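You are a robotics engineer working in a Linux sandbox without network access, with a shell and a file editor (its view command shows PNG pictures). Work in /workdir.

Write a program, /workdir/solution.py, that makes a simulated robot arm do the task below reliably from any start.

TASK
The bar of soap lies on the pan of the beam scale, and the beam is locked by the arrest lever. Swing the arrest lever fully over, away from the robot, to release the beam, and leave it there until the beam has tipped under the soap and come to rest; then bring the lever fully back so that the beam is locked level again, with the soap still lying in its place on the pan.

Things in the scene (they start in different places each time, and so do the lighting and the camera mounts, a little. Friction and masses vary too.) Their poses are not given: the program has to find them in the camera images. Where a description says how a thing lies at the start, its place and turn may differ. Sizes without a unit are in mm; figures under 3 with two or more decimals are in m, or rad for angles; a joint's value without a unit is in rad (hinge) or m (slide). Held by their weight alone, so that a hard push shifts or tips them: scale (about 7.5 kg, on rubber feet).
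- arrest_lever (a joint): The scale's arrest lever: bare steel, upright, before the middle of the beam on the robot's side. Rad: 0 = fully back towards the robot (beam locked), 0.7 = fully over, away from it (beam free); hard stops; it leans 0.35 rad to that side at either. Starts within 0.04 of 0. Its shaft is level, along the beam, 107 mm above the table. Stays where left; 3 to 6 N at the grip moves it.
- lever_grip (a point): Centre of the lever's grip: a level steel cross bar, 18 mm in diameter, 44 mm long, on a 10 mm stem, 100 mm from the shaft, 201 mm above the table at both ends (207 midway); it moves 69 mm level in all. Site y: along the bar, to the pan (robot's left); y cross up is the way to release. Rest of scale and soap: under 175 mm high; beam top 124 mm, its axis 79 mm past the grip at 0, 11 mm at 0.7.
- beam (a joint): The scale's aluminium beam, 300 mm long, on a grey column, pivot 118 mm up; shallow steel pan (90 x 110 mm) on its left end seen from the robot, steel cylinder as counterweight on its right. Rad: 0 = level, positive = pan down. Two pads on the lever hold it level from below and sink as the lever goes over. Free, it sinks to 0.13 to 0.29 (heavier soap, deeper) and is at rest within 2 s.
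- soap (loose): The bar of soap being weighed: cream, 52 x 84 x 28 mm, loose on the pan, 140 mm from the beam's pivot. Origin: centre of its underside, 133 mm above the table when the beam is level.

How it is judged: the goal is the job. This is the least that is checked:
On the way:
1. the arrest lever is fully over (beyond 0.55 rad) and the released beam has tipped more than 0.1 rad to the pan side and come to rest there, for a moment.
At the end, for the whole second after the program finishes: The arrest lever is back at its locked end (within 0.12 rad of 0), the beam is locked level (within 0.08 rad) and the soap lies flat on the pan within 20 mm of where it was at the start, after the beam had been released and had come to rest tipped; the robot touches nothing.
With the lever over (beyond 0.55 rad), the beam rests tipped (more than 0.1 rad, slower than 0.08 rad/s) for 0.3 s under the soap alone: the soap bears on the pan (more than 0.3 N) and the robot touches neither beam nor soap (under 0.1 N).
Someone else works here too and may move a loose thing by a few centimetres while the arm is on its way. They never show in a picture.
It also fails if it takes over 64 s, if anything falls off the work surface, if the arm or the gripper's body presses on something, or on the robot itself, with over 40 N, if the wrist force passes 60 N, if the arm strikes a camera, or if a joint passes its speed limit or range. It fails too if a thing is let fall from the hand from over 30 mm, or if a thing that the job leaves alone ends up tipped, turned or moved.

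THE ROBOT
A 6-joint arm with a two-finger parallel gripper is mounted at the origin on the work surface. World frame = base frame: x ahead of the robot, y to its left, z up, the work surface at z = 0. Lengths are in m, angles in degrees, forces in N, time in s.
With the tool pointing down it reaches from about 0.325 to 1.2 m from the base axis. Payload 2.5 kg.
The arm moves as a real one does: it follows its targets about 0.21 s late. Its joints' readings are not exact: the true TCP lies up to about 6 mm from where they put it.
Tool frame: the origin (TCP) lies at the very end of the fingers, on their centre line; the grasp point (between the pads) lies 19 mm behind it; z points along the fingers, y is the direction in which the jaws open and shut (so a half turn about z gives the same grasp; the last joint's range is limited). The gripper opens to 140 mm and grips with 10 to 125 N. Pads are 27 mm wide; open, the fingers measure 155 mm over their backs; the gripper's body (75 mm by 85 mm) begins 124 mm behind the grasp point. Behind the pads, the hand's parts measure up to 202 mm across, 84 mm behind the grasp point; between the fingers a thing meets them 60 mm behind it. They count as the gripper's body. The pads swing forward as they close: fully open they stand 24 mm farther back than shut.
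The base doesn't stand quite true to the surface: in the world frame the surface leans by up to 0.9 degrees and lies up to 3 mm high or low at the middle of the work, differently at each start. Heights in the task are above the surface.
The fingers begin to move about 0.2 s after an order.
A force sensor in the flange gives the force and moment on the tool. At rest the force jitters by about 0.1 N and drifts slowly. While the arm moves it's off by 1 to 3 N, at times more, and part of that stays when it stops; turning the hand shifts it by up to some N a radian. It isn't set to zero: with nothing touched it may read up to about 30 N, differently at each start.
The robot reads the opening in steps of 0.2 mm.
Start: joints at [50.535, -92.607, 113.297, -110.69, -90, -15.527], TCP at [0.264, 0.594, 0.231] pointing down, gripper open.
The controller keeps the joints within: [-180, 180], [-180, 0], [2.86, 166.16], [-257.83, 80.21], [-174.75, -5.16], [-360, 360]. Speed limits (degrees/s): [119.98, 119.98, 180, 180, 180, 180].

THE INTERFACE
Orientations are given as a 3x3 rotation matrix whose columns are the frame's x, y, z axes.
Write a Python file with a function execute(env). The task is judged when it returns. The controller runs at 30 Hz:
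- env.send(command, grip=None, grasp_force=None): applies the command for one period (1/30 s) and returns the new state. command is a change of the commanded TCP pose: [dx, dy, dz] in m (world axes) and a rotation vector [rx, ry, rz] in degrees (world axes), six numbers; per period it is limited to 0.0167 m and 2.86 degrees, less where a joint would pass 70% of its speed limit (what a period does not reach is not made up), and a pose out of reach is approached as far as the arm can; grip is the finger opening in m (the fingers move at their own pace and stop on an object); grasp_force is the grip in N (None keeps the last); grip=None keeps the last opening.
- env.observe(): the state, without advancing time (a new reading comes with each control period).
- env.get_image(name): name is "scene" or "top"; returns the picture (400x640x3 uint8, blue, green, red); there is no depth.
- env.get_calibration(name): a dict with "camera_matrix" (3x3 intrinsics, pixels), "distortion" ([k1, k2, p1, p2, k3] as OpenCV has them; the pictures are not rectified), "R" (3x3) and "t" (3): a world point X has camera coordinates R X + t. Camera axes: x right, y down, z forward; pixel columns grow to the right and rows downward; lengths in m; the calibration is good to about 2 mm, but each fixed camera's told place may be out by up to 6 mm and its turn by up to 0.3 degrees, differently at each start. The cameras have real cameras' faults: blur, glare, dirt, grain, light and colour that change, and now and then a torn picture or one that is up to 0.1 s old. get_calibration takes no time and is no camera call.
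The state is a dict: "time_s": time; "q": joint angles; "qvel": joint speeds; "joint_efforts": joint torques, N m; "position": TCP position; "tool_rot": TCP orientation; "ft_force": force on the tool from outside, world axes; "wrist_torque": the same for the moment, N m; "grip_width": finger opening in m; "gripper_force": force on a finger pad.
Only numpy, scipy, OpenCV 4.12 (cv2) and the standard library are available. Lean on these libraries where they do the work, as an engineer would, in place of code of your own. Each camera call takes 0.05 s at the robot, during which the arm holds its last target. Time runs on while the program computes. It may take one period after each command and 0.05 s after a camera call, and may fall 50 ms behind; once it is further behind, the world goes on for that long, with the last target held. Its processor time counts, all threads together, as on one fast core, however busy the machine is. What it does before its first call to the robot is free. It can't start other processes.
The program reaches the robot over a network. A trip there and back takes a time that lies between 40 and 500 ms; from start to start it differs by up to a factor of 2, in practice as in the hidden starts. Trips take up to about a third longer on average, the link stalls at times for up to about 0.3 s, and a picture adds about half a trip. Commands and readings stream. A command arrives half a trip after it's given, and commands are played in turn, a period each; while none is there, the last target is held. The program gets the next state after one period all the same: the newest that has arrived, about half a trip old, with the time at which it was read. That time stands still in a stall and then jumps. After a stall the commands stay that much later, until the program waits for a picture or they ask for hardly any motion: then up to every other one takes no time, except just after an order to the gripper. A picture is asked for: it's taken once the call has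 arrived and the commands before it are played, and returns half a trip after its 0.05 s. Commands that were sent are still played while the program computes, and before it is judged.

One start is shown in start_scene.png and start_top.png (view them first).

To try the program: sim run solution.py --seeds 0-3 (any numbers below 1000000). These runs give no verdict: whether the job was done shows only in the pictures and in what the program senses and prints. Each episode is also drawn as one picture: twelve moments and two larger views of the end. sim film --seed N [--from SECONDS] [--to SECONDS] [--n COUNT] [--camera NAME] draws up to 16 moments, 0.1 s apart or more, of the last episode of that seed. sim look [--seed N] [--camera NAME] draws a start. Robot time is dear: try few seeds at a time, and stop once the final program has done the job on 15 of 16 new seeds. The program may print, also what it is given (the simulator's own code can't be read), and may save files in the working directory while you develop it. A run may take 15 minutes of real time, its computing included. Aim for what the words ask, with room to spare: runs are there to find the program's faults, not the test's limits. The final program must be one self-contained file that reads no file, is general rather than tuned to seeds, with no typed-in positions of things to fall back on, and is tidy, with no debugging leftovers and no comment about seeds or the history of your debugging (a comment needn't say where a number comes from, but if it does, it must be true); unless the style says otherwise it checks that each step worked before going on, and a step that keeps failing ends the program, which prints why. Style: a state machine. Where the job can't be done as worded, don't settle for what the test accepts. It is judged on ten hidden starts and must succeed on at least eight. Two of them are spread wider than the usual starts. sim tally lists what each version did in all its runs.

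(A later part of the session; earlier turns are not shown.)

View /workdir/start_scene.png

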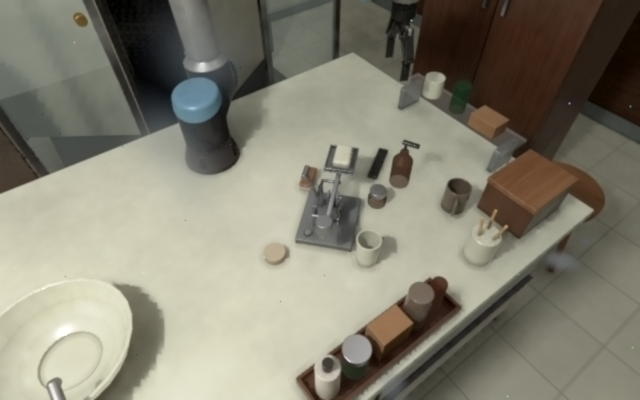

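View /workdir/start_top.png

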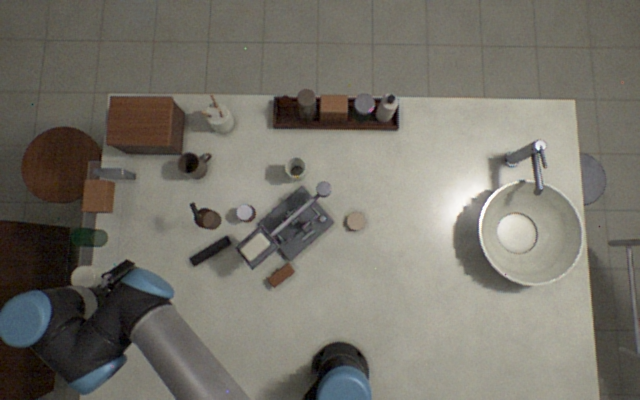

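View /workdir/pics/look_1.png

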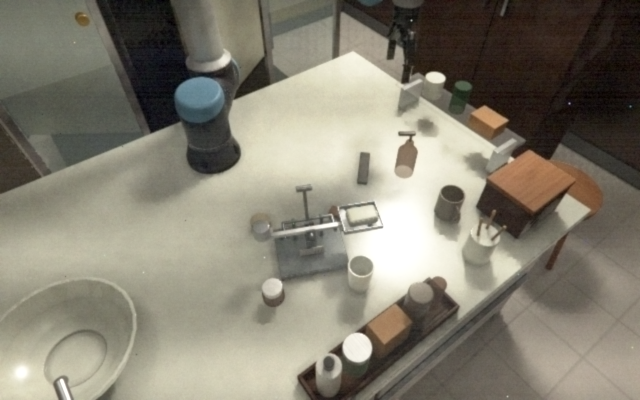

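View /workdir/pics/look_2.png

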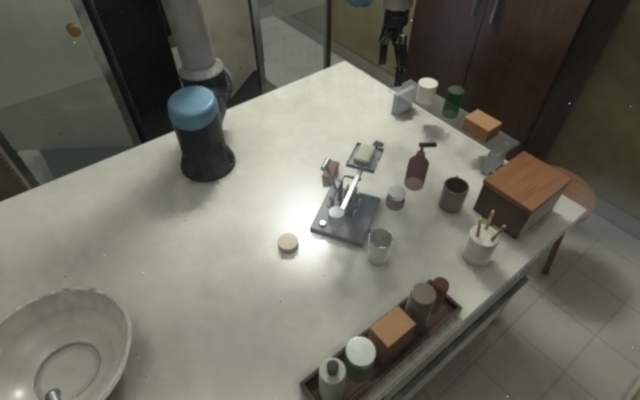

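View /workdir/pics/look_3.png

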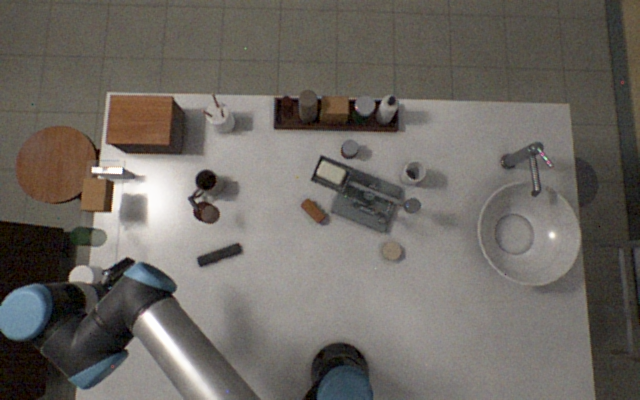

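```bash
cd /workdir; mkdir -p data; cat > grab.py <<'E'
import numpy as np, pickle, os, hashlib
def execute(env):
    d={'cal':{n:env.get_calibration(n) for n in('scene','top')},'img':{'scene':[],'top':[]},'s':env.observe()}
    for i in range(4):
        for n in('scene','top'):
            d['img'][n].append(env.get_image(n))
    s=env.send([0]*6)
    h=hashlib.md5(np.array(d['cal']['top']['t']).tobytes()).hexdigest()[:6]
    print(h,s['time_s'])
    if not os.listdir('data'): print(d['cal'],s)
    pickle.dump(d,open(f'data/{h}.pkl','wb'))
E
time sim run grab.py --seeds 0-7; ls data
```

```text
seed 0: ran (4.93 s)
  peaks (forces smoothed over 0.04 s; joint_speed as a share of its limit): {'wrist_N': 0.03, 'joint_speed': 0.0}
  printed:
    7f56e3 3.375
seed 1: ran (4.52 s)
  peaks (forces smoothed over 0.04 s; joint_speed as a share of its limit): {'wrist_N': 0.03, 'joint_speed': 0.0}
  printed:
    88227e 2.9833
seed 2: ran (5.17 s)
  peaks (forces smoothed over 0.04 s; joint_speed as a share of its limit): {'wrist_N': 0.04, 'joint_speed': 0.0}
  printed:
    a0f4c4 3.575
seed 3: ran (3.96 s)
  peaks (forces smoothed over 0.04 s; joint_speed as a share of its limit): {'wrist_N': 0.03, 'joint_speed': 0.0}
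  printed:
    5ab9ea 2.4667
    {'scene': {'camera_matrix': array([[414.33333333,   0.        , 324.27777778],
           [  0.        , 414.33333333, 203.27777778],
           [  0.        ,   0.        ,   1.        ]]), 'distortion': array([0.02, 0.  , 0.  , 0.  , 0.  ]), 'R': array([[ 0.60015956,  0.79984143,  0.00788589],
           [ 0.61585743, -0.45577146, -0.64264454],
           [-0.51041956,  0.39054585, -0.76612389]]), 't': array([-0.3900431 , -0.18932954,  1.49442911])}, 'top': {'camera_matrix': array([[391.81,   0.  , 319.48],
           [  0.  , 391.29, 198.18],
           [  0.  ,   0.  ,   1.  ]]), 'distortion': array([-0.05131,  0.06301, -0.00028,  0.00131, -0.0217 ]), 'R': array([[ 0.02338866, -0.99966354, -0.01121489],
           [-0.98993425, -0.02159186, -0.1398713 ],
           [ 0.13958209,  0.0143734 , -0.99010618]]), 't': array([0.09119528, 0.54932054, 1.27650107])}} {'time_s': 2.4667, 'q': array([  50.53505141,  -92.60713581,  113.29668117, -110.69014286,
            -90.0003279 ,  -15.52656671]), 'qvel': array([ 0.00529175,  0.02798579,  0.00181399,  0.0253953 , -0.07452152,
           -0.00065995]), 'joint_efforts': array([ 7.87946807e-01, -4.15127755e+01, -4.45347128e+01, -4.23758992e+00,
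           -3.65585691e-02, -3.38984615e-03]), 'position': array([0.26374834, 0.59410264, 0.23121407]), 'tool_rot': array([[ 4.05753946e-01,  9.13982350e-01,  1.10464332e-05],
           [ 9.13982350e-01, -4.05753946e-01,  4.41328657e-06],
           [ 8.51579990e-06,  8.30553655e-06, -1.00000000e+00]]), 'ft_force': array([5.54249608, 0.05564731, 0.96725722]), 'wrist_torque': array([ 0.0140818 , -0.07725563, -0.01914385]), 'gripper_force': 0.0, 'grip_width': 0.14012}
seed 4: ran (4.29 s)
  peaks (forces smoothed over 0.04 s; joint_speed as a share of its limit): {'wrist_N': 0.04, 'joint_speed': 0.0}
  printed:
    f7a34f 2.7833
seed 5: ran (3.74 s)
  peaks (forces smoothed over 0.04 s; joint_speed as a share of its limit): {'wrist_N': 0.05, 'joint_speed': 0.0}
  printed:
    da34e4 2.2833
seed 6: ran (5.31 s)
  peaks (forces smoothed over 0.04 s; joint_speed as a share of its limit): {'wrist_N': 0.03, 'joint_speed': 0.0}
  printed:
    1753df 3.7167
seed 7: ran (4.76 s)
  peaks (forces smoothed over 0.04 s; joint_speed as a share of its limit): {'wrist_N': 0.03, 'joint_speed': 0.0}
  printed:
    505fd8 3.2083
seed 0 drawn, picture: /workdir/pics/film_8_0.png
seed 1 drawn, picture: /workdir/pics/film_8_1.png
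seed 2 drawn, picture: /workdir/pics/film_8_2.png
seed 3 drawn, picture: /workdir/pics/film_8_3.png
seed 4 drawn, picture: /workdir/pics/film_8_4.png
seed 5 drawn, picture: /workdir/pics/film_8_5.png
seed 6 drawn, picture: /workdir/pics/film_8_6.png
seed 7 drawn, picture: /workdir/pics/film_8_7.png
8 run
1753df.pkl
505fd8.pkl
5ab9ea.pkl
7f56e3.pkl
88227e.pkl
a0f4c4.pkl
da34e4.pkl
f7a34f.pkl

real	0m37.928s
user	0m0.050s
sys	0m0.004s
```

```bash
cd /workdir; for p in 7f56e3:0 88227e:1 a0f4c4:2 5ab9ea:3 f7a34f:4 da34e4:5 1753df:6 505fd8:7; do mv data/${p%:*}.pkl data/s${p#*:}.pkl; done
cat > lib.py <<'E'
import numpy as np, cv2, pickle
def load(s):
    d=pickle.load(open(f'data/s{s}.pkl','rb'))
    d['m']={n:np.mean(d['img'][n],0).astype(np.float32) for n in d['img']}
    return d
def proj(c,P):
    P=np.asarray(P,float); sh=P.shape[:-1]
    X=P.reshape(-1,3)@c['R'].T+c['t']; x=X[:,0]/X[:,2];y=X[:,1]/X[:,2]
    k1,k2,p1,p2,k3=c['distortion'];r=x*x+y*y;f=1+r*(k1+r*(k2+r*k3))
    xd=x*f+2*p1*x*y+p2*(r+2*x*x);yd=y*f+p1*(r+2*y*y)+2*p2*x*y
    K=c['camera_matrix']
    return np.stack([K[0,0]*xd+K[0,2],K[1,1]*yd+K[1,2]],-1).reshape(sh+(2,))
E
python3 -c "
from lib import *
for k in (0,1):
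  T=[]
  for s in range(4*k,4*k+4):
    d=load(s);r=[]
    for n in('scene','top'):
        u,v=proj(d['cal'][n],[.6,.1,.08]).astype(int)
        r.append(cv2.resize(d['m'][n][v-80:v+80,u-80:u+80],None,fx=3,fy=3,interpolation=cv2.INTER_CUBIC))
        print(n,(-d['cal'][n]['R'].T@d['cal'][n]['t']).round(3))
    T.append(np.vstack(r))
  cv2.imwrite(f'z{k}.png',np.hstack(T))
"
```

View /workdir/z0.png

View /workdir/z1.png

View /workdir/pics/film_8_0.png

```text
scene [ 1.11  -0.353  1.034]
top [0.377 0.069 1.322]
scene [ 1.125 -0.365  0.99 ]
top [0.376 0.091 1.342]
scene [ 1.127 -0.349  1.017]
top [0.367 0.093 1.345]
scene [ 1.113 -0.358  1.026]
top [0.363 0.085 1.342]
scene [ 1.135 -0.326  1.02 ]
top [0.372 0.081 1.348]
scene [ 1.117 -0.37   1.014]
top [0.369 0.085 1.331]
scene [ 1.123 -0.353  1.023]
top [0.41  0.073 1.338]
scene [ 1.097 -0.374  0.996]
top [0.347 0.065 1.324]
[ WARN:0@0.208] global loadsave.cpp:1063 imwrite_ Unsupported depth image for selected encoder is fallbacked to CV_8U.
```

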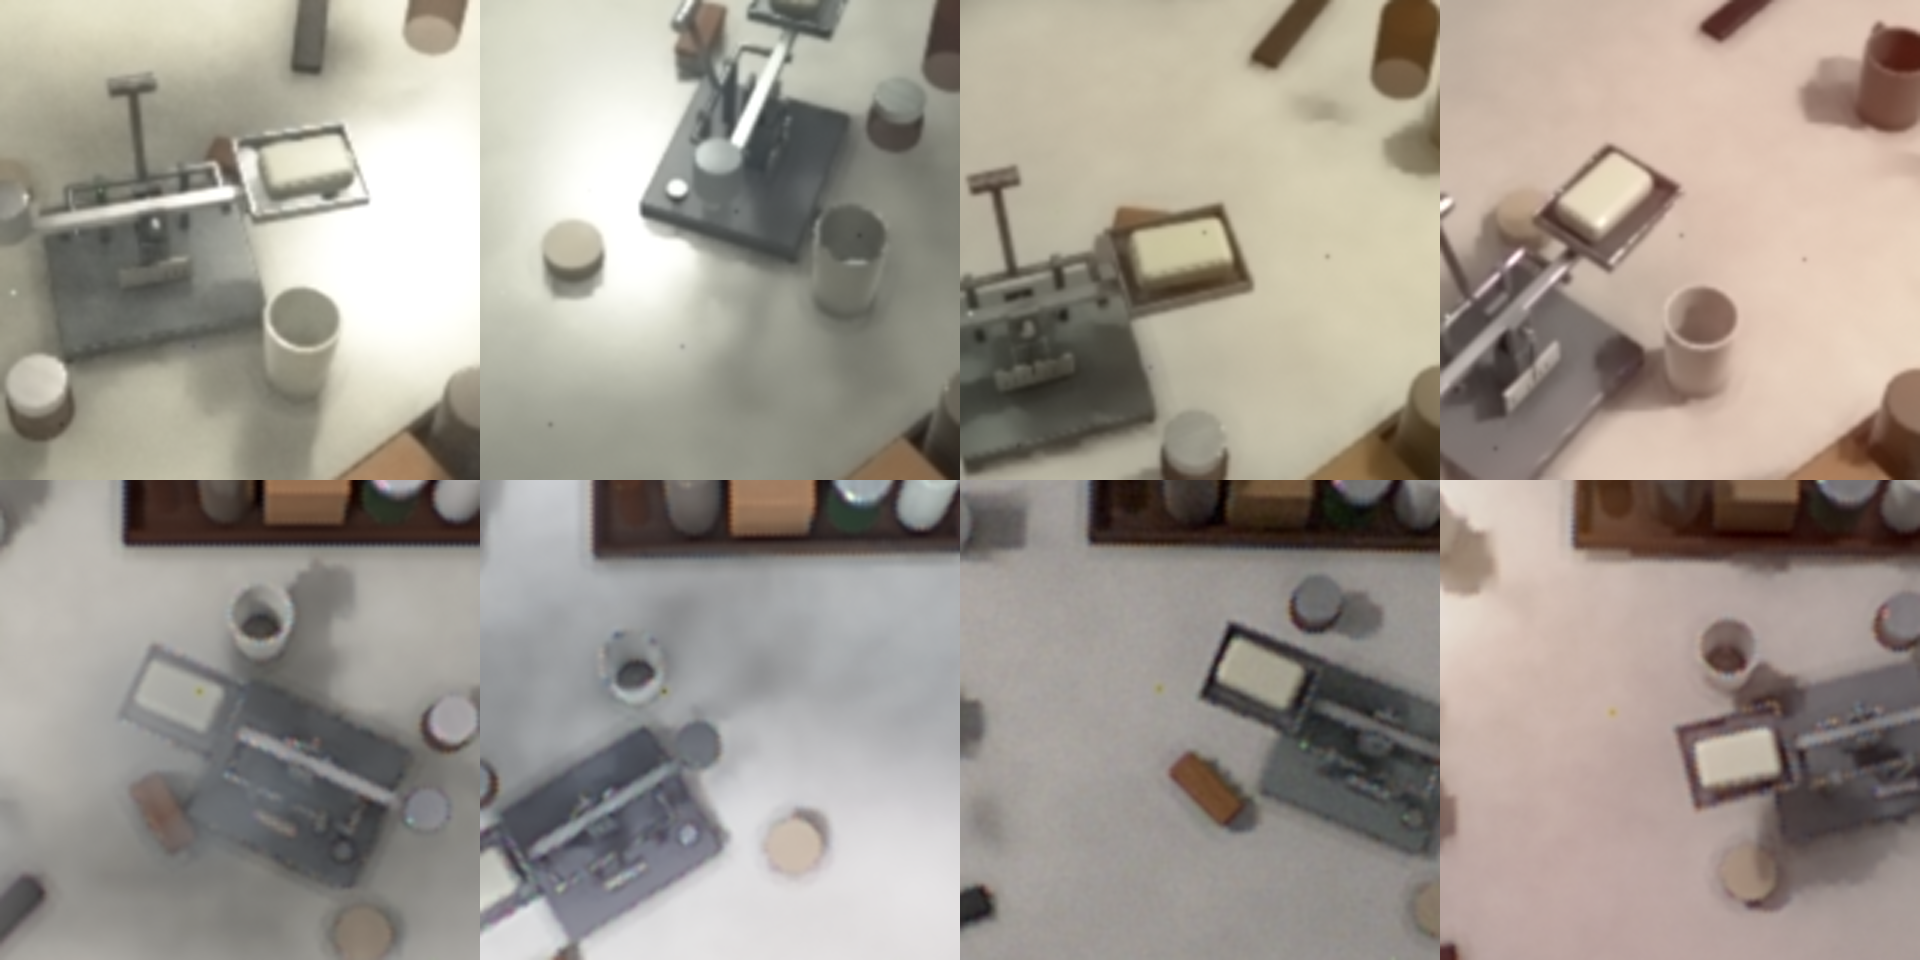

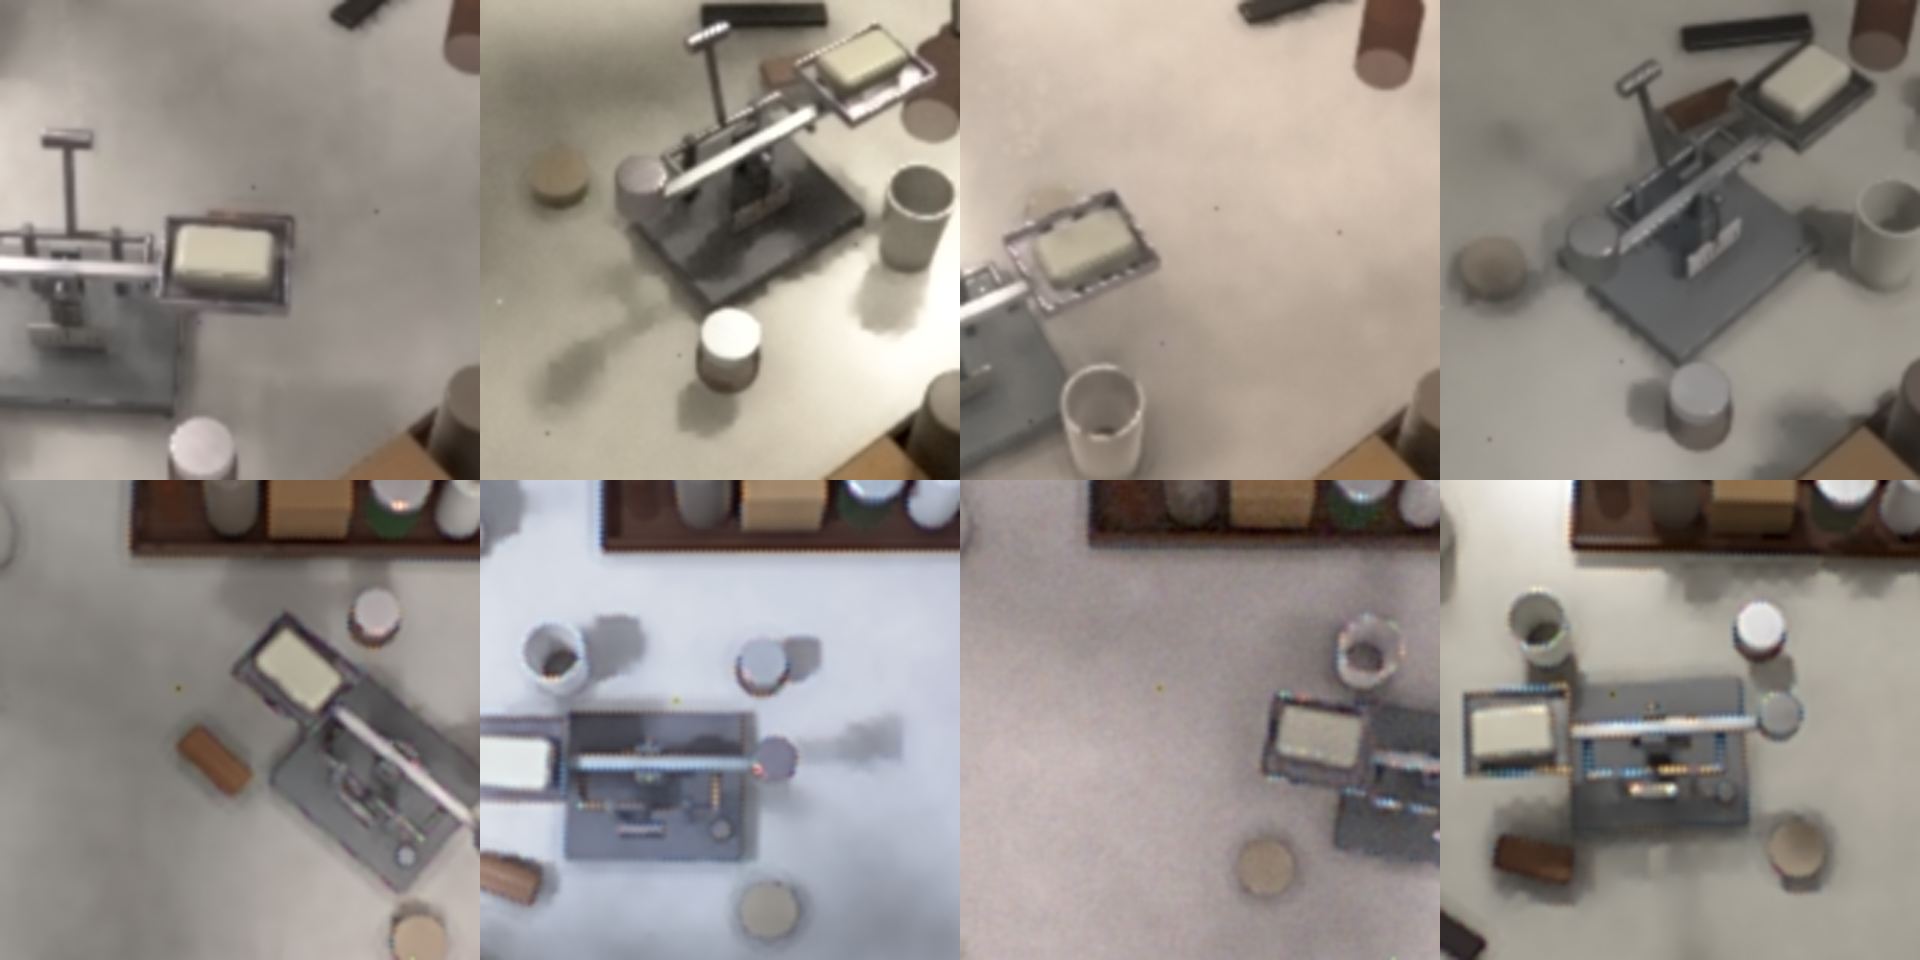

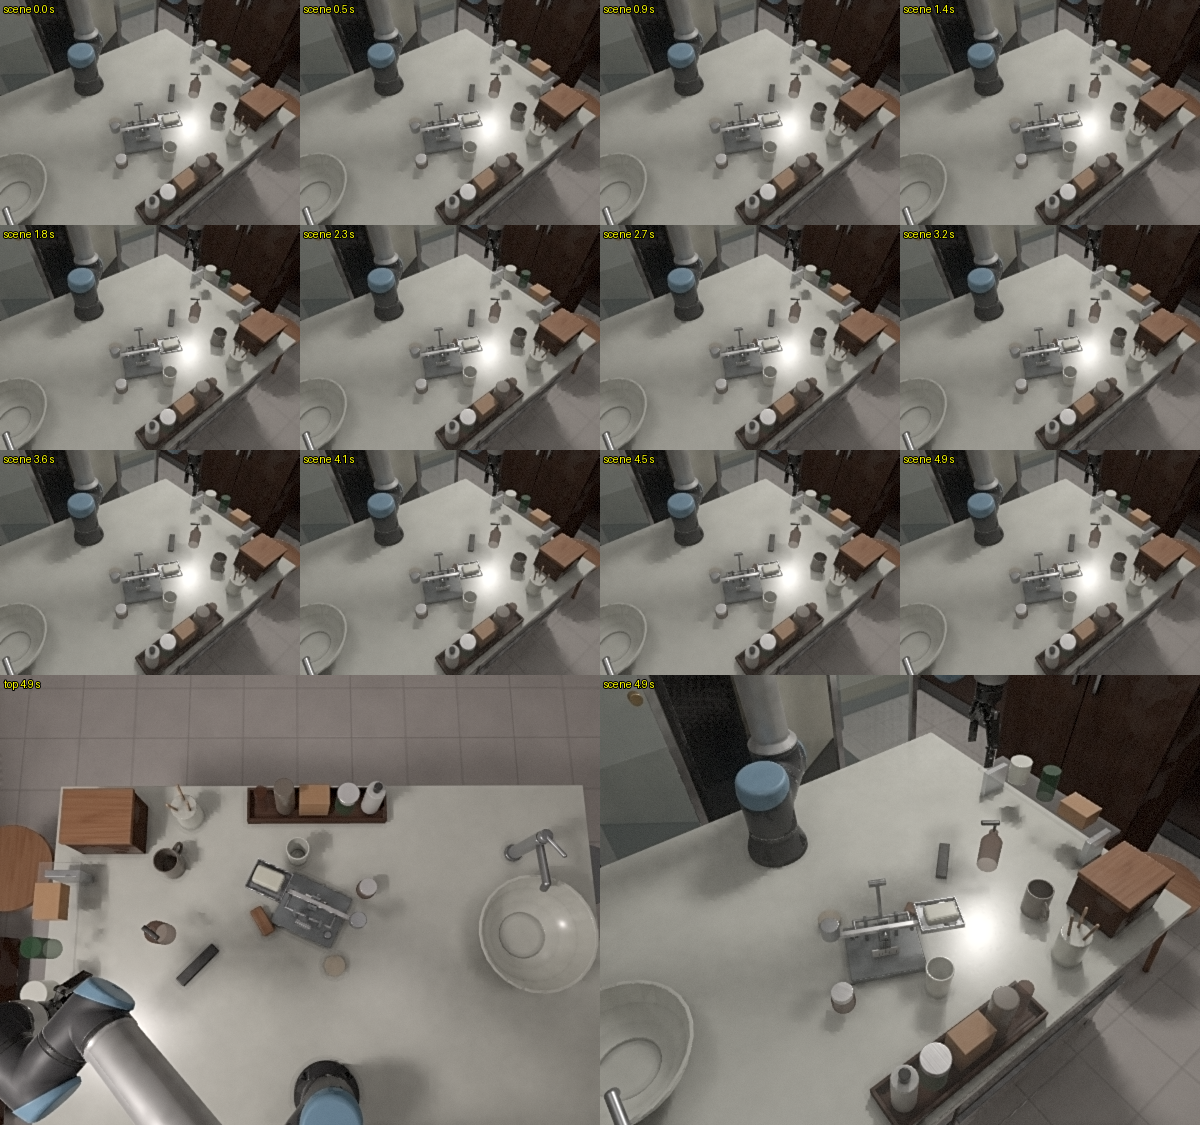

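```bash
cd /workdir; cat >> lib.py <<'E'
def frame(p):
    c,s=np.cos(p[2]),np.sin(p[2]); return np.array([[c,-s,0],[s,c,0],[0,0,1]]),np.array([p[0],p[1],p[3] if len(p)>3 else 0])
def rect(d,n,p,z,hx=.15,hy=.25,res=.0005):
    R,t=frame(p)
    X,Y=np.meshgrid(np.arange(hx,-hx,-res),np.arange(hy,-hy,-res),indexing='ij')
    P=np.stack([X,Y,X*0+z],-1)@R.T+t
    uv=proj(d['cal'][n],P).astype(np.float32)
    return cv2.remap(d['m'][n],uv[...,0],uv[...,1],cv2.INTER_CUBIC)
def grid(im,hx=.15,hy=.25,res=.0005):
    im=np.clip(im,0,255).astype(np.uint8).copy()
    for x in np.arange(-hx,hx,.05):
        for y in np.arange(-hy,hy,.05):
            cv2.drawMarker(im,(int(round((hy-y)/res)),int(round((hx-x)/res))),(0,0,255) if abs(x)+abs(y)>1e-6 else (0,255,0),cv2.MARKER_CROSS,7)
    return im
E
python3 -c "
from lib import *
d=load(5)
p=[.55,.13,0]
cv2.imwrite('z.png',np.vstack([np.hstack([grid(rect(d,n,p,z)) for n in('top','scene')]) for z in(.02,.135)]))
"
```

View /workdir/z.png

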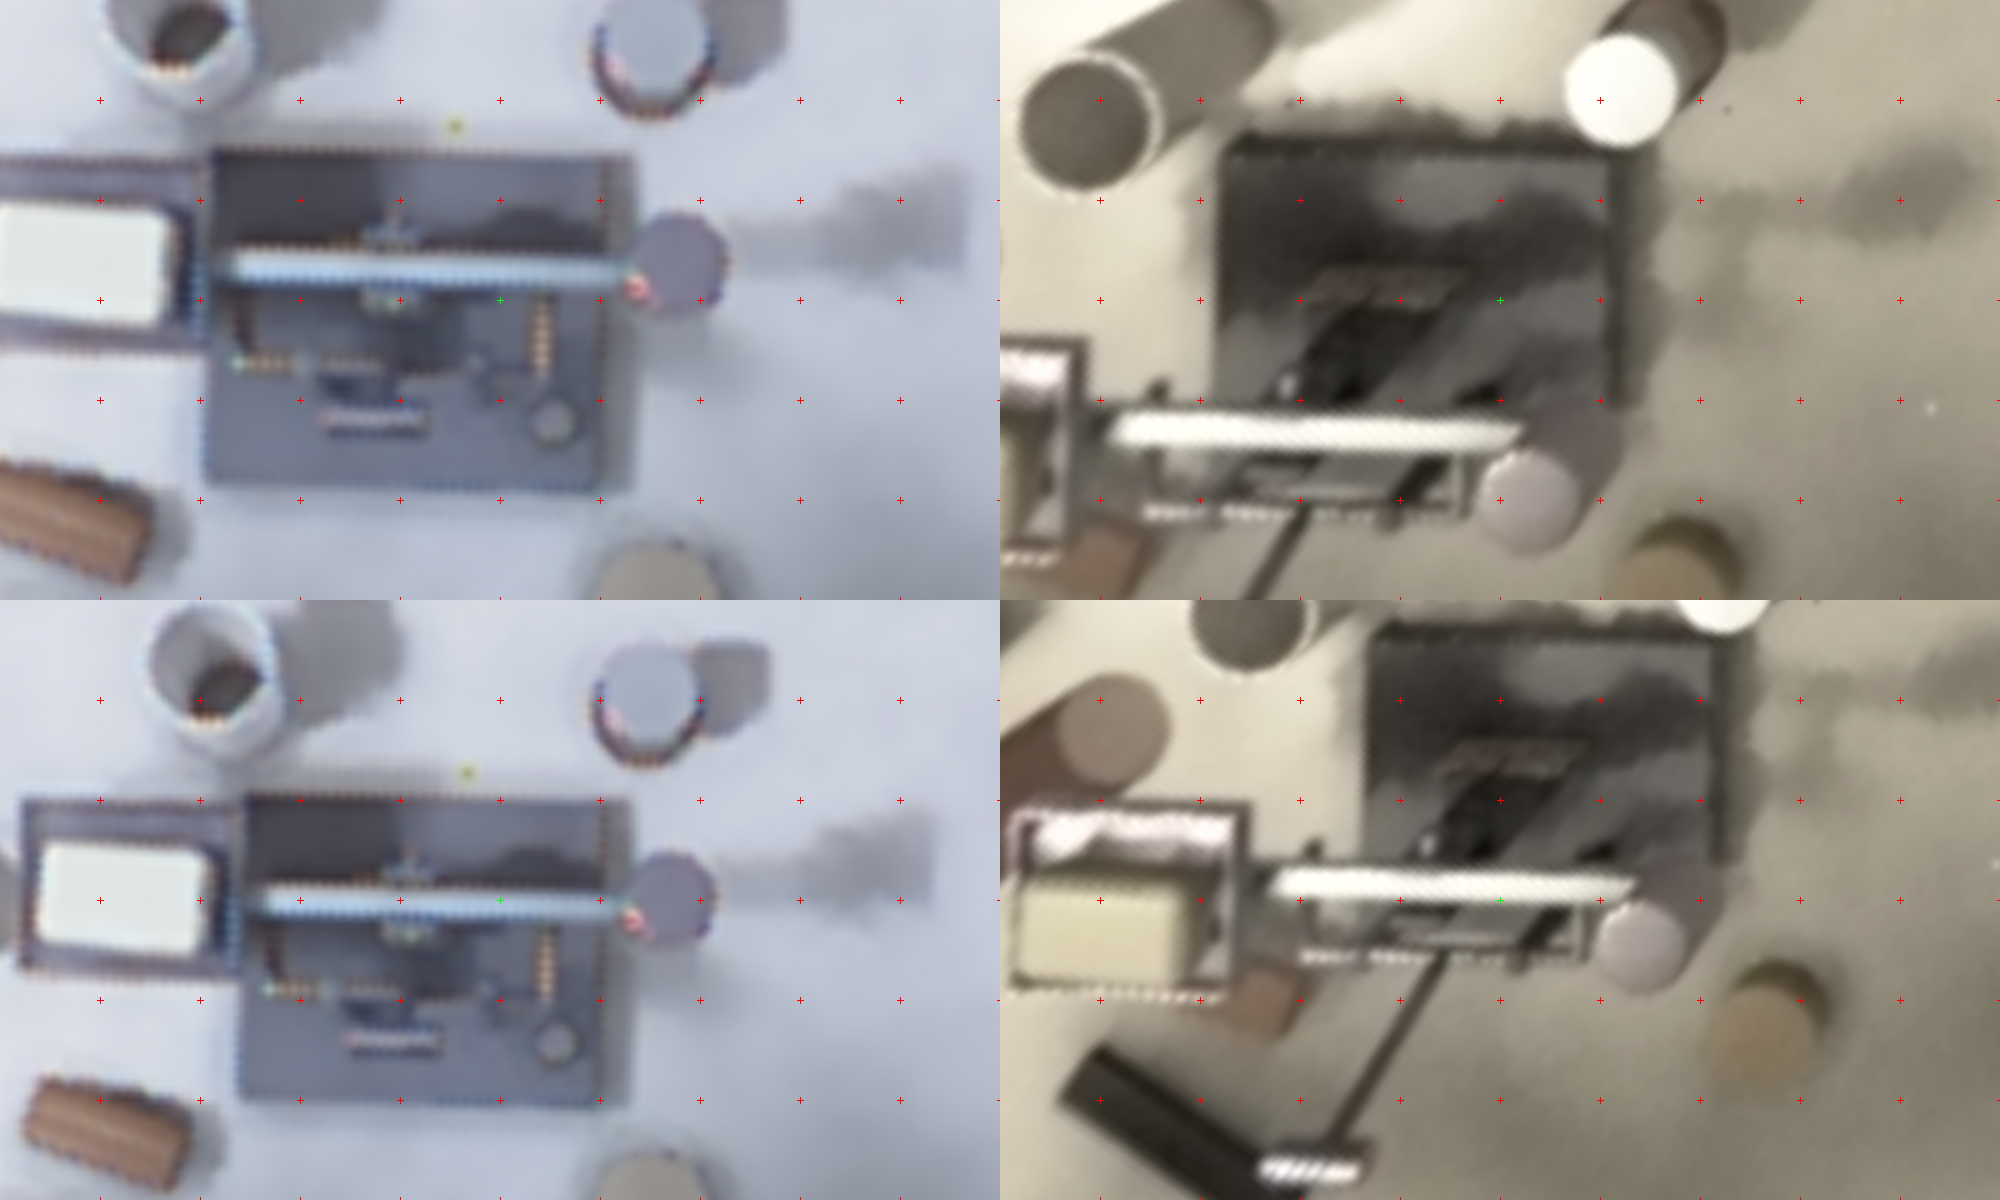

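```bash
cd /workdir; cat > vision.py <<'E'
import itertools

import cv2
import numpy as np
from scipy.optimize import minimize
from scipy.spatial import ConvexHull
from scipy.spatial.transform import Rotation

# The scale's frame: origin on the table under the beam's pivot, x the way to
# release, y along the beam to the pan, z up. Its pose is (x, y, yaw).
PIVOT = np.array([0.0, 0.0, 0.118])
SHAFT = np.array([-0.045, 0.0, 0.107])
LEVER_LENGTH = 0.100
LEVER_LEAN = 0.35
BAR_RADIUS = 0.009
DARK, EITHER, BRIGHT = -1, 0, 1     # a part's shade against what lies around it


def rotation(axis, angle):
    return Rotation.from_euler(axis, angle).as_matrix()


def to_world(pose, points):
    return np.asarray(points) @ rotation("z", pose[2]).T + [pose[0], pose[1], 0.0]


def box(xs, ys, zs):
    return np.array(list(itertools.product(xs, ys, zs)))


def cylinder(radius, y, zs):
    turn = np.linspace(0, 2 * np.pi, 16, endpoint=False)
    return np.array([[radius * np.cos(a), y + radius * np.sin(a), z] for a in turn for z in zs])


def scale_parts(beam=0.0, lever=0.0):
    """The scale as convex parts, uppermost first: name -> (corners, shade)."""
    def on_beam(corners):
        return (corners - PIVOT) @ rotation("x", -beam).T + PIVOT

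    def on_lever(corners):
        return corners @ rotation("y", lever - LEVER_LEAN).T + SHAFT

    return {
        "bar": (on_lever(box((-0.007, 0.007), (-0.022, 0.022), (0.093, 0.107))), EITHER),
        "stem": (on_lever(box((-0.004, 0.004), (-0.004, 0.004), (0.010, 0.091))), EITHER),
        "soap": (on_beam(box((-0.025, 0.025), (0.099, 0.181), (0.140, 0.160))), BRIGHT),
        "weight": (on_beam(cylinder(0.023, -0.130, (0.110, 0.160))), EITHER),
        "pan": (on_beam(box((-0.045, 0.045), (0.085, 0.195), (0.130, 0.141))), DARK),
        "beam": (on_beam(box((-0.005, 0.005), (-0.110, 0.085), (0.112, 0.124))), BRIGHT),
        "plate": (box((-0.095, 0.075), (-0.100, 0.100), (0.004, 0.020)), DARK),
    }


class View:
    """One camera's picture, as a field of edges with their contrast evened out."""

    def __init__(self, calibration, pictures):
        self.cal = calibration
        self.picture = np.median(pictures, axis=0).astype(np.float32)
        grey = cv2.cvtColor(self.picture, cv2.COLOR_BGR2GRAY)
        self.shade = np.log(cv2.GaussianBlur(grey, (0, 0), 0.8) + 10.0)
        self.edges = edge_field(self.shade)

    def project(self, points):
        points = np.asarray(points, float)
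        pixels, _ = cv2.projectPoints(
            points.reshape(-1, 3), cv2.Rodrigues(np.asarray(self.cal["R"], float))[0],
            np.asarray(self.cal["t"], float), np.asarray(self.cal["camera_matrix"], float),
            np.asarray(self.cal["distortion"], float))
        return pixels.reshape(points.shape[:-1] + (2,)).astype(np.float32)

    def outline(self, pose, parts, names):
        """Visible points on the named parts' outlines, with inward normals and shades."""
        points, normals, shades, above = [], [], [], []
        for name, (corners, shade) in parts.items():
            hull = ConvexHull(self.project(to_world(pose, corners)))
            for (i, j), side in zip(hull.simplices, hull.equations) if name in names else ():
                count = int(round(np.linalg.norm(hull.points[i] - hull.points[j]) / 2))
                along = (np.arange(count)[:, None] + 0.5) / max(count, 1)
                pixels = hull.points[i] + along * (hull.points[j] - hull.points[i])
                seen = np.ones(count, bool)
                for sides in above:
                    seen &= (pixels @ sides[:, :2].T + sides[:, 2]).max(axis=1) > 0.5
                points.extend(corners[i] + along[seen] * (corners[j] - corners[i]))
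                normals.extend([-side[:2]] * seen.sum())
                shades.extend([shade] * seen.sum())
            above.append(hull.equations)
        return np.array(points), np.array(normals), np.array(shades)

    def match(self, pose, outline):
        """How well an outline at a pose lies on the picture's edges, up to 1."""
        points, normals, shades = outline
        pixels = self.project(to_world(pose, points))[None]
        edges = cv2.remap(self.edges, pixels, None, cv2.INTER_LINEAR)[0]
        across = (edges * normals).sum(axis=1)
        return float(np.where(shades == EITHER, np.abs(across), across * shades).mean())

    def refine(self, pose, parts):
        """The best fitting pose near the given one, and its match."""
        outline = self.outline(pose, parts, parts)
        steps = np.vstack([np.zeros(3), np.diag([0.004, 0.004, 0.03])])
        fit = minimize(lambda p: -self.match(p, outline), pose, method="Nelder-Mead",
                       options={"initial_simplex": pose + steps, "xatol": 3e-4, "fatol": 1e-3})
        return fit.x, -fit.fun

    def search(self, parts):
        """The scale's pose in this picture, searched over the whole work area, and its match."""
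        xs, ys = np.arange(*SEARCH_X, CELL), np.arange(*SEARCH_Y, CELL)
        layers = []
        for height, names in LAYERS:
            grid = np.stack(np.meshgrid(xs, ys, [height]), axis=-1)[:, :, 0]
            pixels = cv2.resize(self.project(grid[2::5, 2::5]), None, fx=5, fy=5)
            plan = cv2.remap(self.shade, pixels, None, cv2.INTER_LINEAR, borderMode=cv2.BORDER_REPLICATE)
            layers.append((edge_field(cv2.GaussianBlur(plan, (0, 0), 0.8)), names))
        peaks = []
        for yaw in SEARCH_YAWS:
            score = sum(cv2.matchTemplate(edges, plan_template(parts, names, yaw), cv2.TM_CCORR)
                        for edges, names in layers)
            _, best, _, (col, row) = cv2.minMaxLoc(score)
            peaks.append((best, xs[col + TEMPLATE_HALF], ys[row + TEMPLATE_HALF], yaw))
        fits = [self.refine(np.array(peak[1:]), parts) for peak in sorted(peaks)[-4:]]
        return max(fits, key=lambda fit: fit[1])


CELL = 0.005
TEMPLATE_HALF = 42
SEARCH_X, SEARCH_Y = (0.10, 1.15), (-0.70, 0.75)
SEARCH_YAWS = np.radians(np.arange(-100, 101, 5))
LAYERS = ((0.015, ("plate",)), (0.135, ("pan", "beam")), (0.155, ("soap",)))


def edge_field(shade):
    slope = np.dstack([cv2.Sobel(shade, cv2.CV_32F, 1, 0), cv2.Sobel(shade, cv2.CV_32F, 0, 1)]) / 8
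    return slope / np.sqrt((slope ** 2).sum(axis=2, keepdims=True) + 0.06 ** 2)


def plan_template(parts, names, yaw):
    """The edges that the named parts show from straight above."""
    plan = np.zeros((2 * TEMPLATE_HALF + 1,) * 2, np.float32)
    for name in names:
        corners, shade = parts[name]
        cells = to_world((0, 0, yaw), corners)[:, :2] / CELL + TEMPLATE_HALF
        cv2.fillConvexPoly(plan, cv2.convexHull(np.int32(cells * 16)), shade, shift=4)
    return edge_field(cv2.GaussianBlur(plan, (0, 0), 0.6) * 0.3)
E
cat > tv.py <<'E'
import sys,time,pickle
from vision import *
from lib import load
cv2.setNumThreads(1)
def draw(v,pose,parts,Z=4,h=60):
    u,w=v.project(to_world(pose,[[0,.02,.1]]))[0].astype(int)
    im=cv2.resize(v.picture[w-h:w+h,u-h:u+h],None,fx=Z,fy=Z,interpolation=cv2.INTER_CUBIC).clip(0,255).astype(np.uint8)
    for p in v.project(to_world(pose,v.outline(pose,parts,parts)[0])):
        cv2.circle(im,tuple(((p-[u-h,w-h]+.5)*Z-.5).round().astype(int)),1,(0,0,255),-1)
    return im
if __name__=='__main__':
  T=[]
  for s in range(8):
    d=load(s);r=[];P=[]
    for n in('scene','top'):
        t=time.process_time();v=View(d['cal'][n],d['img'][n][:3]);parts=scale_parts()
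        p,m=v.search(parts);P.append(p)
        print(s,n,p.round(4),round(m,2),round(time.process_time()-t,2),{k:round(v.match(p,v.outline(p,parts,[k])),2) for k in parts})
        r.append(draw(v,p,parts))
    print('   diff',((P[0]-P[1])*[1000,1000,57]).round(1))
    T.append(np.vstack(r))
  cv2.imwrite('z0.png',np.hstack(T[:4]));cv2.imwrite('z1.png',np.hstack(T[4:]))
E
python3 tv.py
```

View /workdir/z0.png

View /workdir/z1.png

```text
0 scene [0.7158 0.5065 0.3455] 0.25 1.07 {'bar': 0.07, 'stem': 0.13, 'soap': 0.23, 'weight': 0.3, 'pan': 0.31, 'beam': 0.12, 'plate': 0.34}
0 top [ 0.5536  0.0359 -0.4506] 0.55 0.98 {'bar': 0.47, 'stem': 0.35, 'soap': 0.71, 'weight': 0.35, 'pan': 0.42, 'beam': 0.84, 'plate': 0.46}
   diff [162.3 470.5  45.4]
1 scene [0.5029 0.2273 0.556 ] 0.64 0.78 {'bar': 0.49, 'stem': 0.51, 'soap': 0.07, 'weight': 0.53, 'pan': 0.83, 'beam': 0.8, 'plate': 0.78}
1 top [0.4964 0.2356 0.5399] 0.76 0.77 {'bar': 0.43, 'stem': 0.59, 'soap': 0.89, 'weight': 0.63, 'pan': 0.63, 'beam': 0.86, 'plate': 0.82}
   diff [ 6.5 -8.3  0.9]
2 scene [ 0.5832 -0.0867 -0.3687] 0.64 0.69 {'bar': 0.82, 'stem': 0.92, 'soap': 0.81, 'weight': 0.5, 'pan': 0.75, 'beam': 0.44, 'plate': 0.59}
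2 top [ 0.5885 -0.0897 -0.3683] 0.78 0.69 {'bar': 0.71, 'stem': 0.49, 'soap': 0.92, 'weight': 0.79, 'pan': 0.71, 'beam': 0.83, 'plate': 0.75}
   diff [-5.3  3.  -0. ]
3 scene [ 0.5953 -0.0907  0.2655] 0.61 0.81 {'bar': 0.67, 'stem': 0.87, 'soap': 0.65, 'weight': 0.35, 'pan': 0.79, 'beam': 0.76, 'plate': 0.4}
3 top [ 0.5919 -0.0906  0.2663] 0.68 0.99 {'bar': 0.58, 'stem': 0.52, 'soap': 0.89, 'weight': 0.82, 'pan': 0.53, 'beam': 0.68, 'plate': 0.67}
   diff [ 3.4 -0.1 -0. ]
4 scene [ 0.5513 -0.059  -0.7028] 0.62 0.68 {'bar': 0.7, 'stem': 0.88, 'soap': 0.81, 'weight': 0.32, 'pan': 0.56, 'beam': 0.79, 'plate': 0.47}
4 top [ 0.5549 -0.0626 -0.6979] 0.76 0.73 {'bar': 0.48, 'stem': 0.73, 'soap': 0.9, 'weight': 0.77, 'pan': 0.66, 'beam': 0.89, 'plate': 0.72}
   diff [-3.6  3.6 -0.3]
5 scene [ 0.5502  0.1719 -0.0294] 0.52 0.71 {'bar': 0.69, 'stem': 0.88, 'soap': -0.27, 'weight': 0.49, 'pan': 0.3, 'beam': 0.78, 'plate': 0.71}
5 top [ 0.5502  0.1752 -0.0149] 0.75 0.71 {'bar': 0.65, 'stem': 0.54, 'soap': 0.8, 'weight': 0.67, 'pan': 0.52, 'beam': 0.93, 'plate': 0.82}
   diff [-0.  -3.3 -0.8]
6 scene [ 0.5498 -0.1566 -0.1741] 0.63 0.63 {'bar': 0.58, 'stem': 0.9, 'soap': 0.3, 'weight': 0.56, 'pan': 0.66, 'beam': 0.84, 'plate': 0.58}
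6 top [ 0.5498 -0.1591 -0.1675] 0.71 0.69 {'bar': 0.71, 'stem': 0.65, 'soap': 0.84, 'weight': 0.68, 'pan': 0.4, 'beam': 0.81, 'plate': 0.81}
   diff [-0.   2.5 -0.4]
7 scene [0.5827 0.1359 0.0862] 0.66 0.75 {'bar': 0.7, 'stem': 0.65, 'soap': 0.76, 'weight': 0.41, 'pan': 0.61, 'beam': 0.73, 'plate': 0.7}
7 top [0.5855 0.1291 0.0906] 0.73 0.99 {'bar': 0.81, 'stem': 0.51, 'soap': 0.74, 'weight': 0.73, 'pan': 0.56, 'beam': 0.92, 'plate': 0.71}
   diff [-2.8  6.8 -0.2]
```

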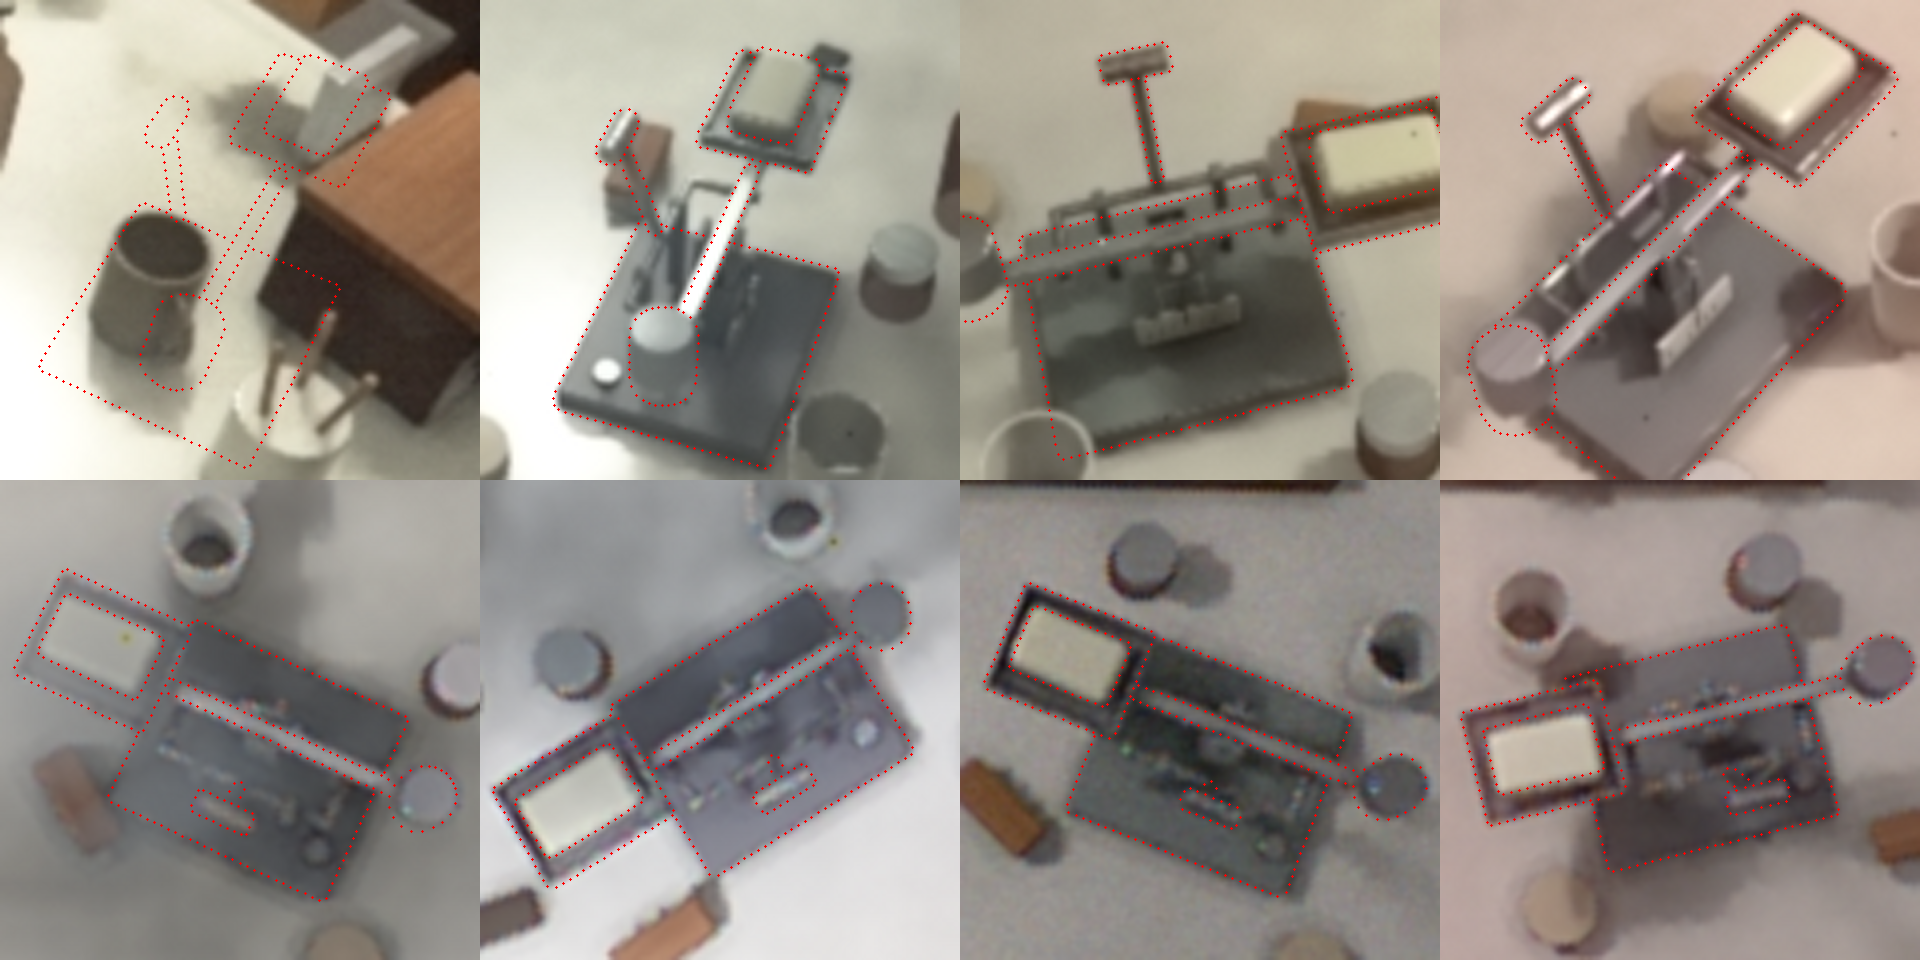

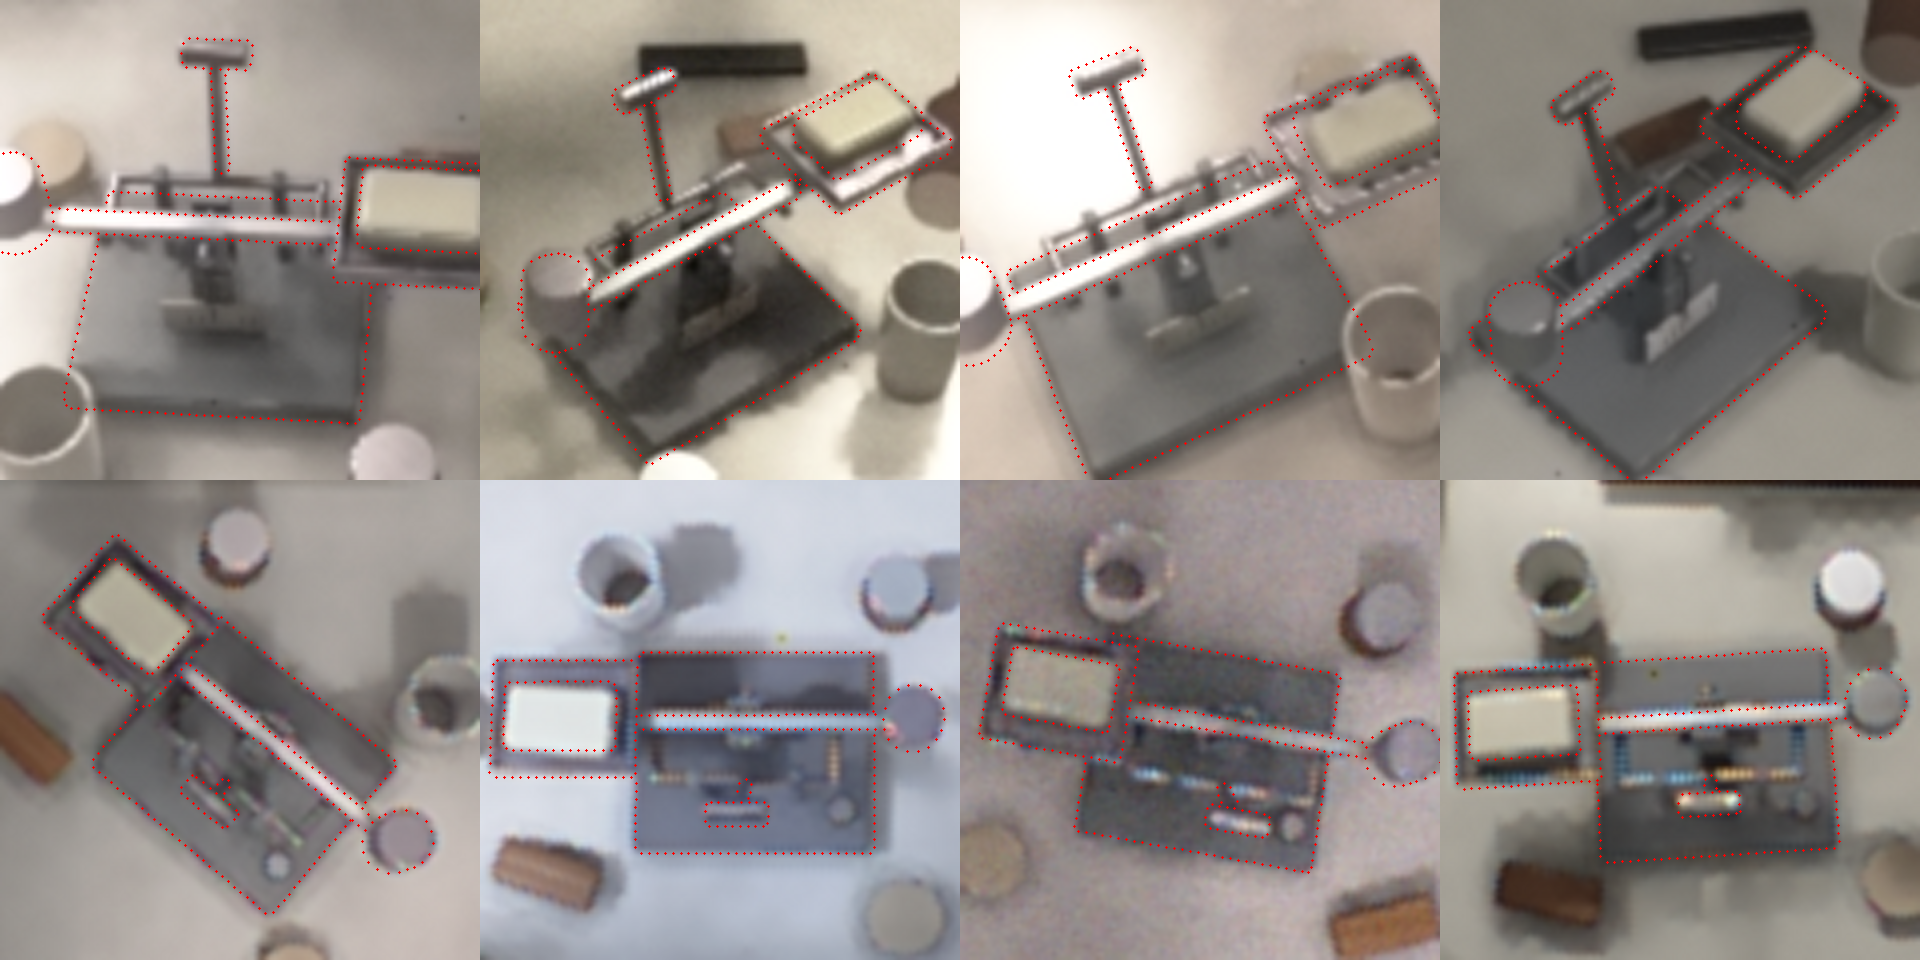

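```bash
cd /workdir; cat > dims.py <<'E'
from vision import *
from lib import load
V=[]
for s in range(8):
    d=load(s);t=View(d['cal']['top'],d['img']['top']);p,_=t.search(scale_parts());V.append((t,p))
    c=View(d['cal']['scene'],d['img']['scene']);V.append((c,max((c.refine(p+[a,b,0],scale_parts()) for a in(-.005,.005) for b in (-.005,.005)),key=lambda f:f[1])[0]))
def fit(name,mk,x0):
    x=np.array(x0,float)
    def sc(x):
        P=scale_parts();P[name]=(mk(x/1000),P[name][1])
        return np.mean([v.match(p,v.outline(p,P,[name])) for v,p in V])
    b=b0=sc(x)
    for it in range(2):
      for i in range(len(x)):
        for st in(1,-1):
            while True:
                y=x.copy();y[i]+=st*1.5;c=sc(y)
                if c>b+.002:x,b=y,c
                else:break
    print(name,x,round(b0,2),round(b,2))
B=lambda x:box(x[:2],x[2:4],x[4:])
fit('plate',B,[-95,75,-100,100,4,20]);fit('pan',B,[-45,45,85,195,130,141]);fit('beam',B,[-5,5,-110,85,112,124]);fit('soap',B,[-25,25,99,181,140,160])
fit('weight',lambda x:cylinder(x[0],x[1],x[2:]),[23,-130,110,160])
E
python3 dims.py
```

```text
plate [ -95.    76.5 -101.5  101.5    2.5   18.5] 0.64 0.67
pan [-45.   43.5  88.  195.  128.5 141. ] 0.59 0.62
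beam [  -5.     3.5 -110.    85.   115.   125.5] 0.8 0.82
soap [-22.   22.  102.  179.5 153.5 158.5] 0.6 0.77
weight [  23.  -130.   126.5  161.5] 0.55 0.62
```

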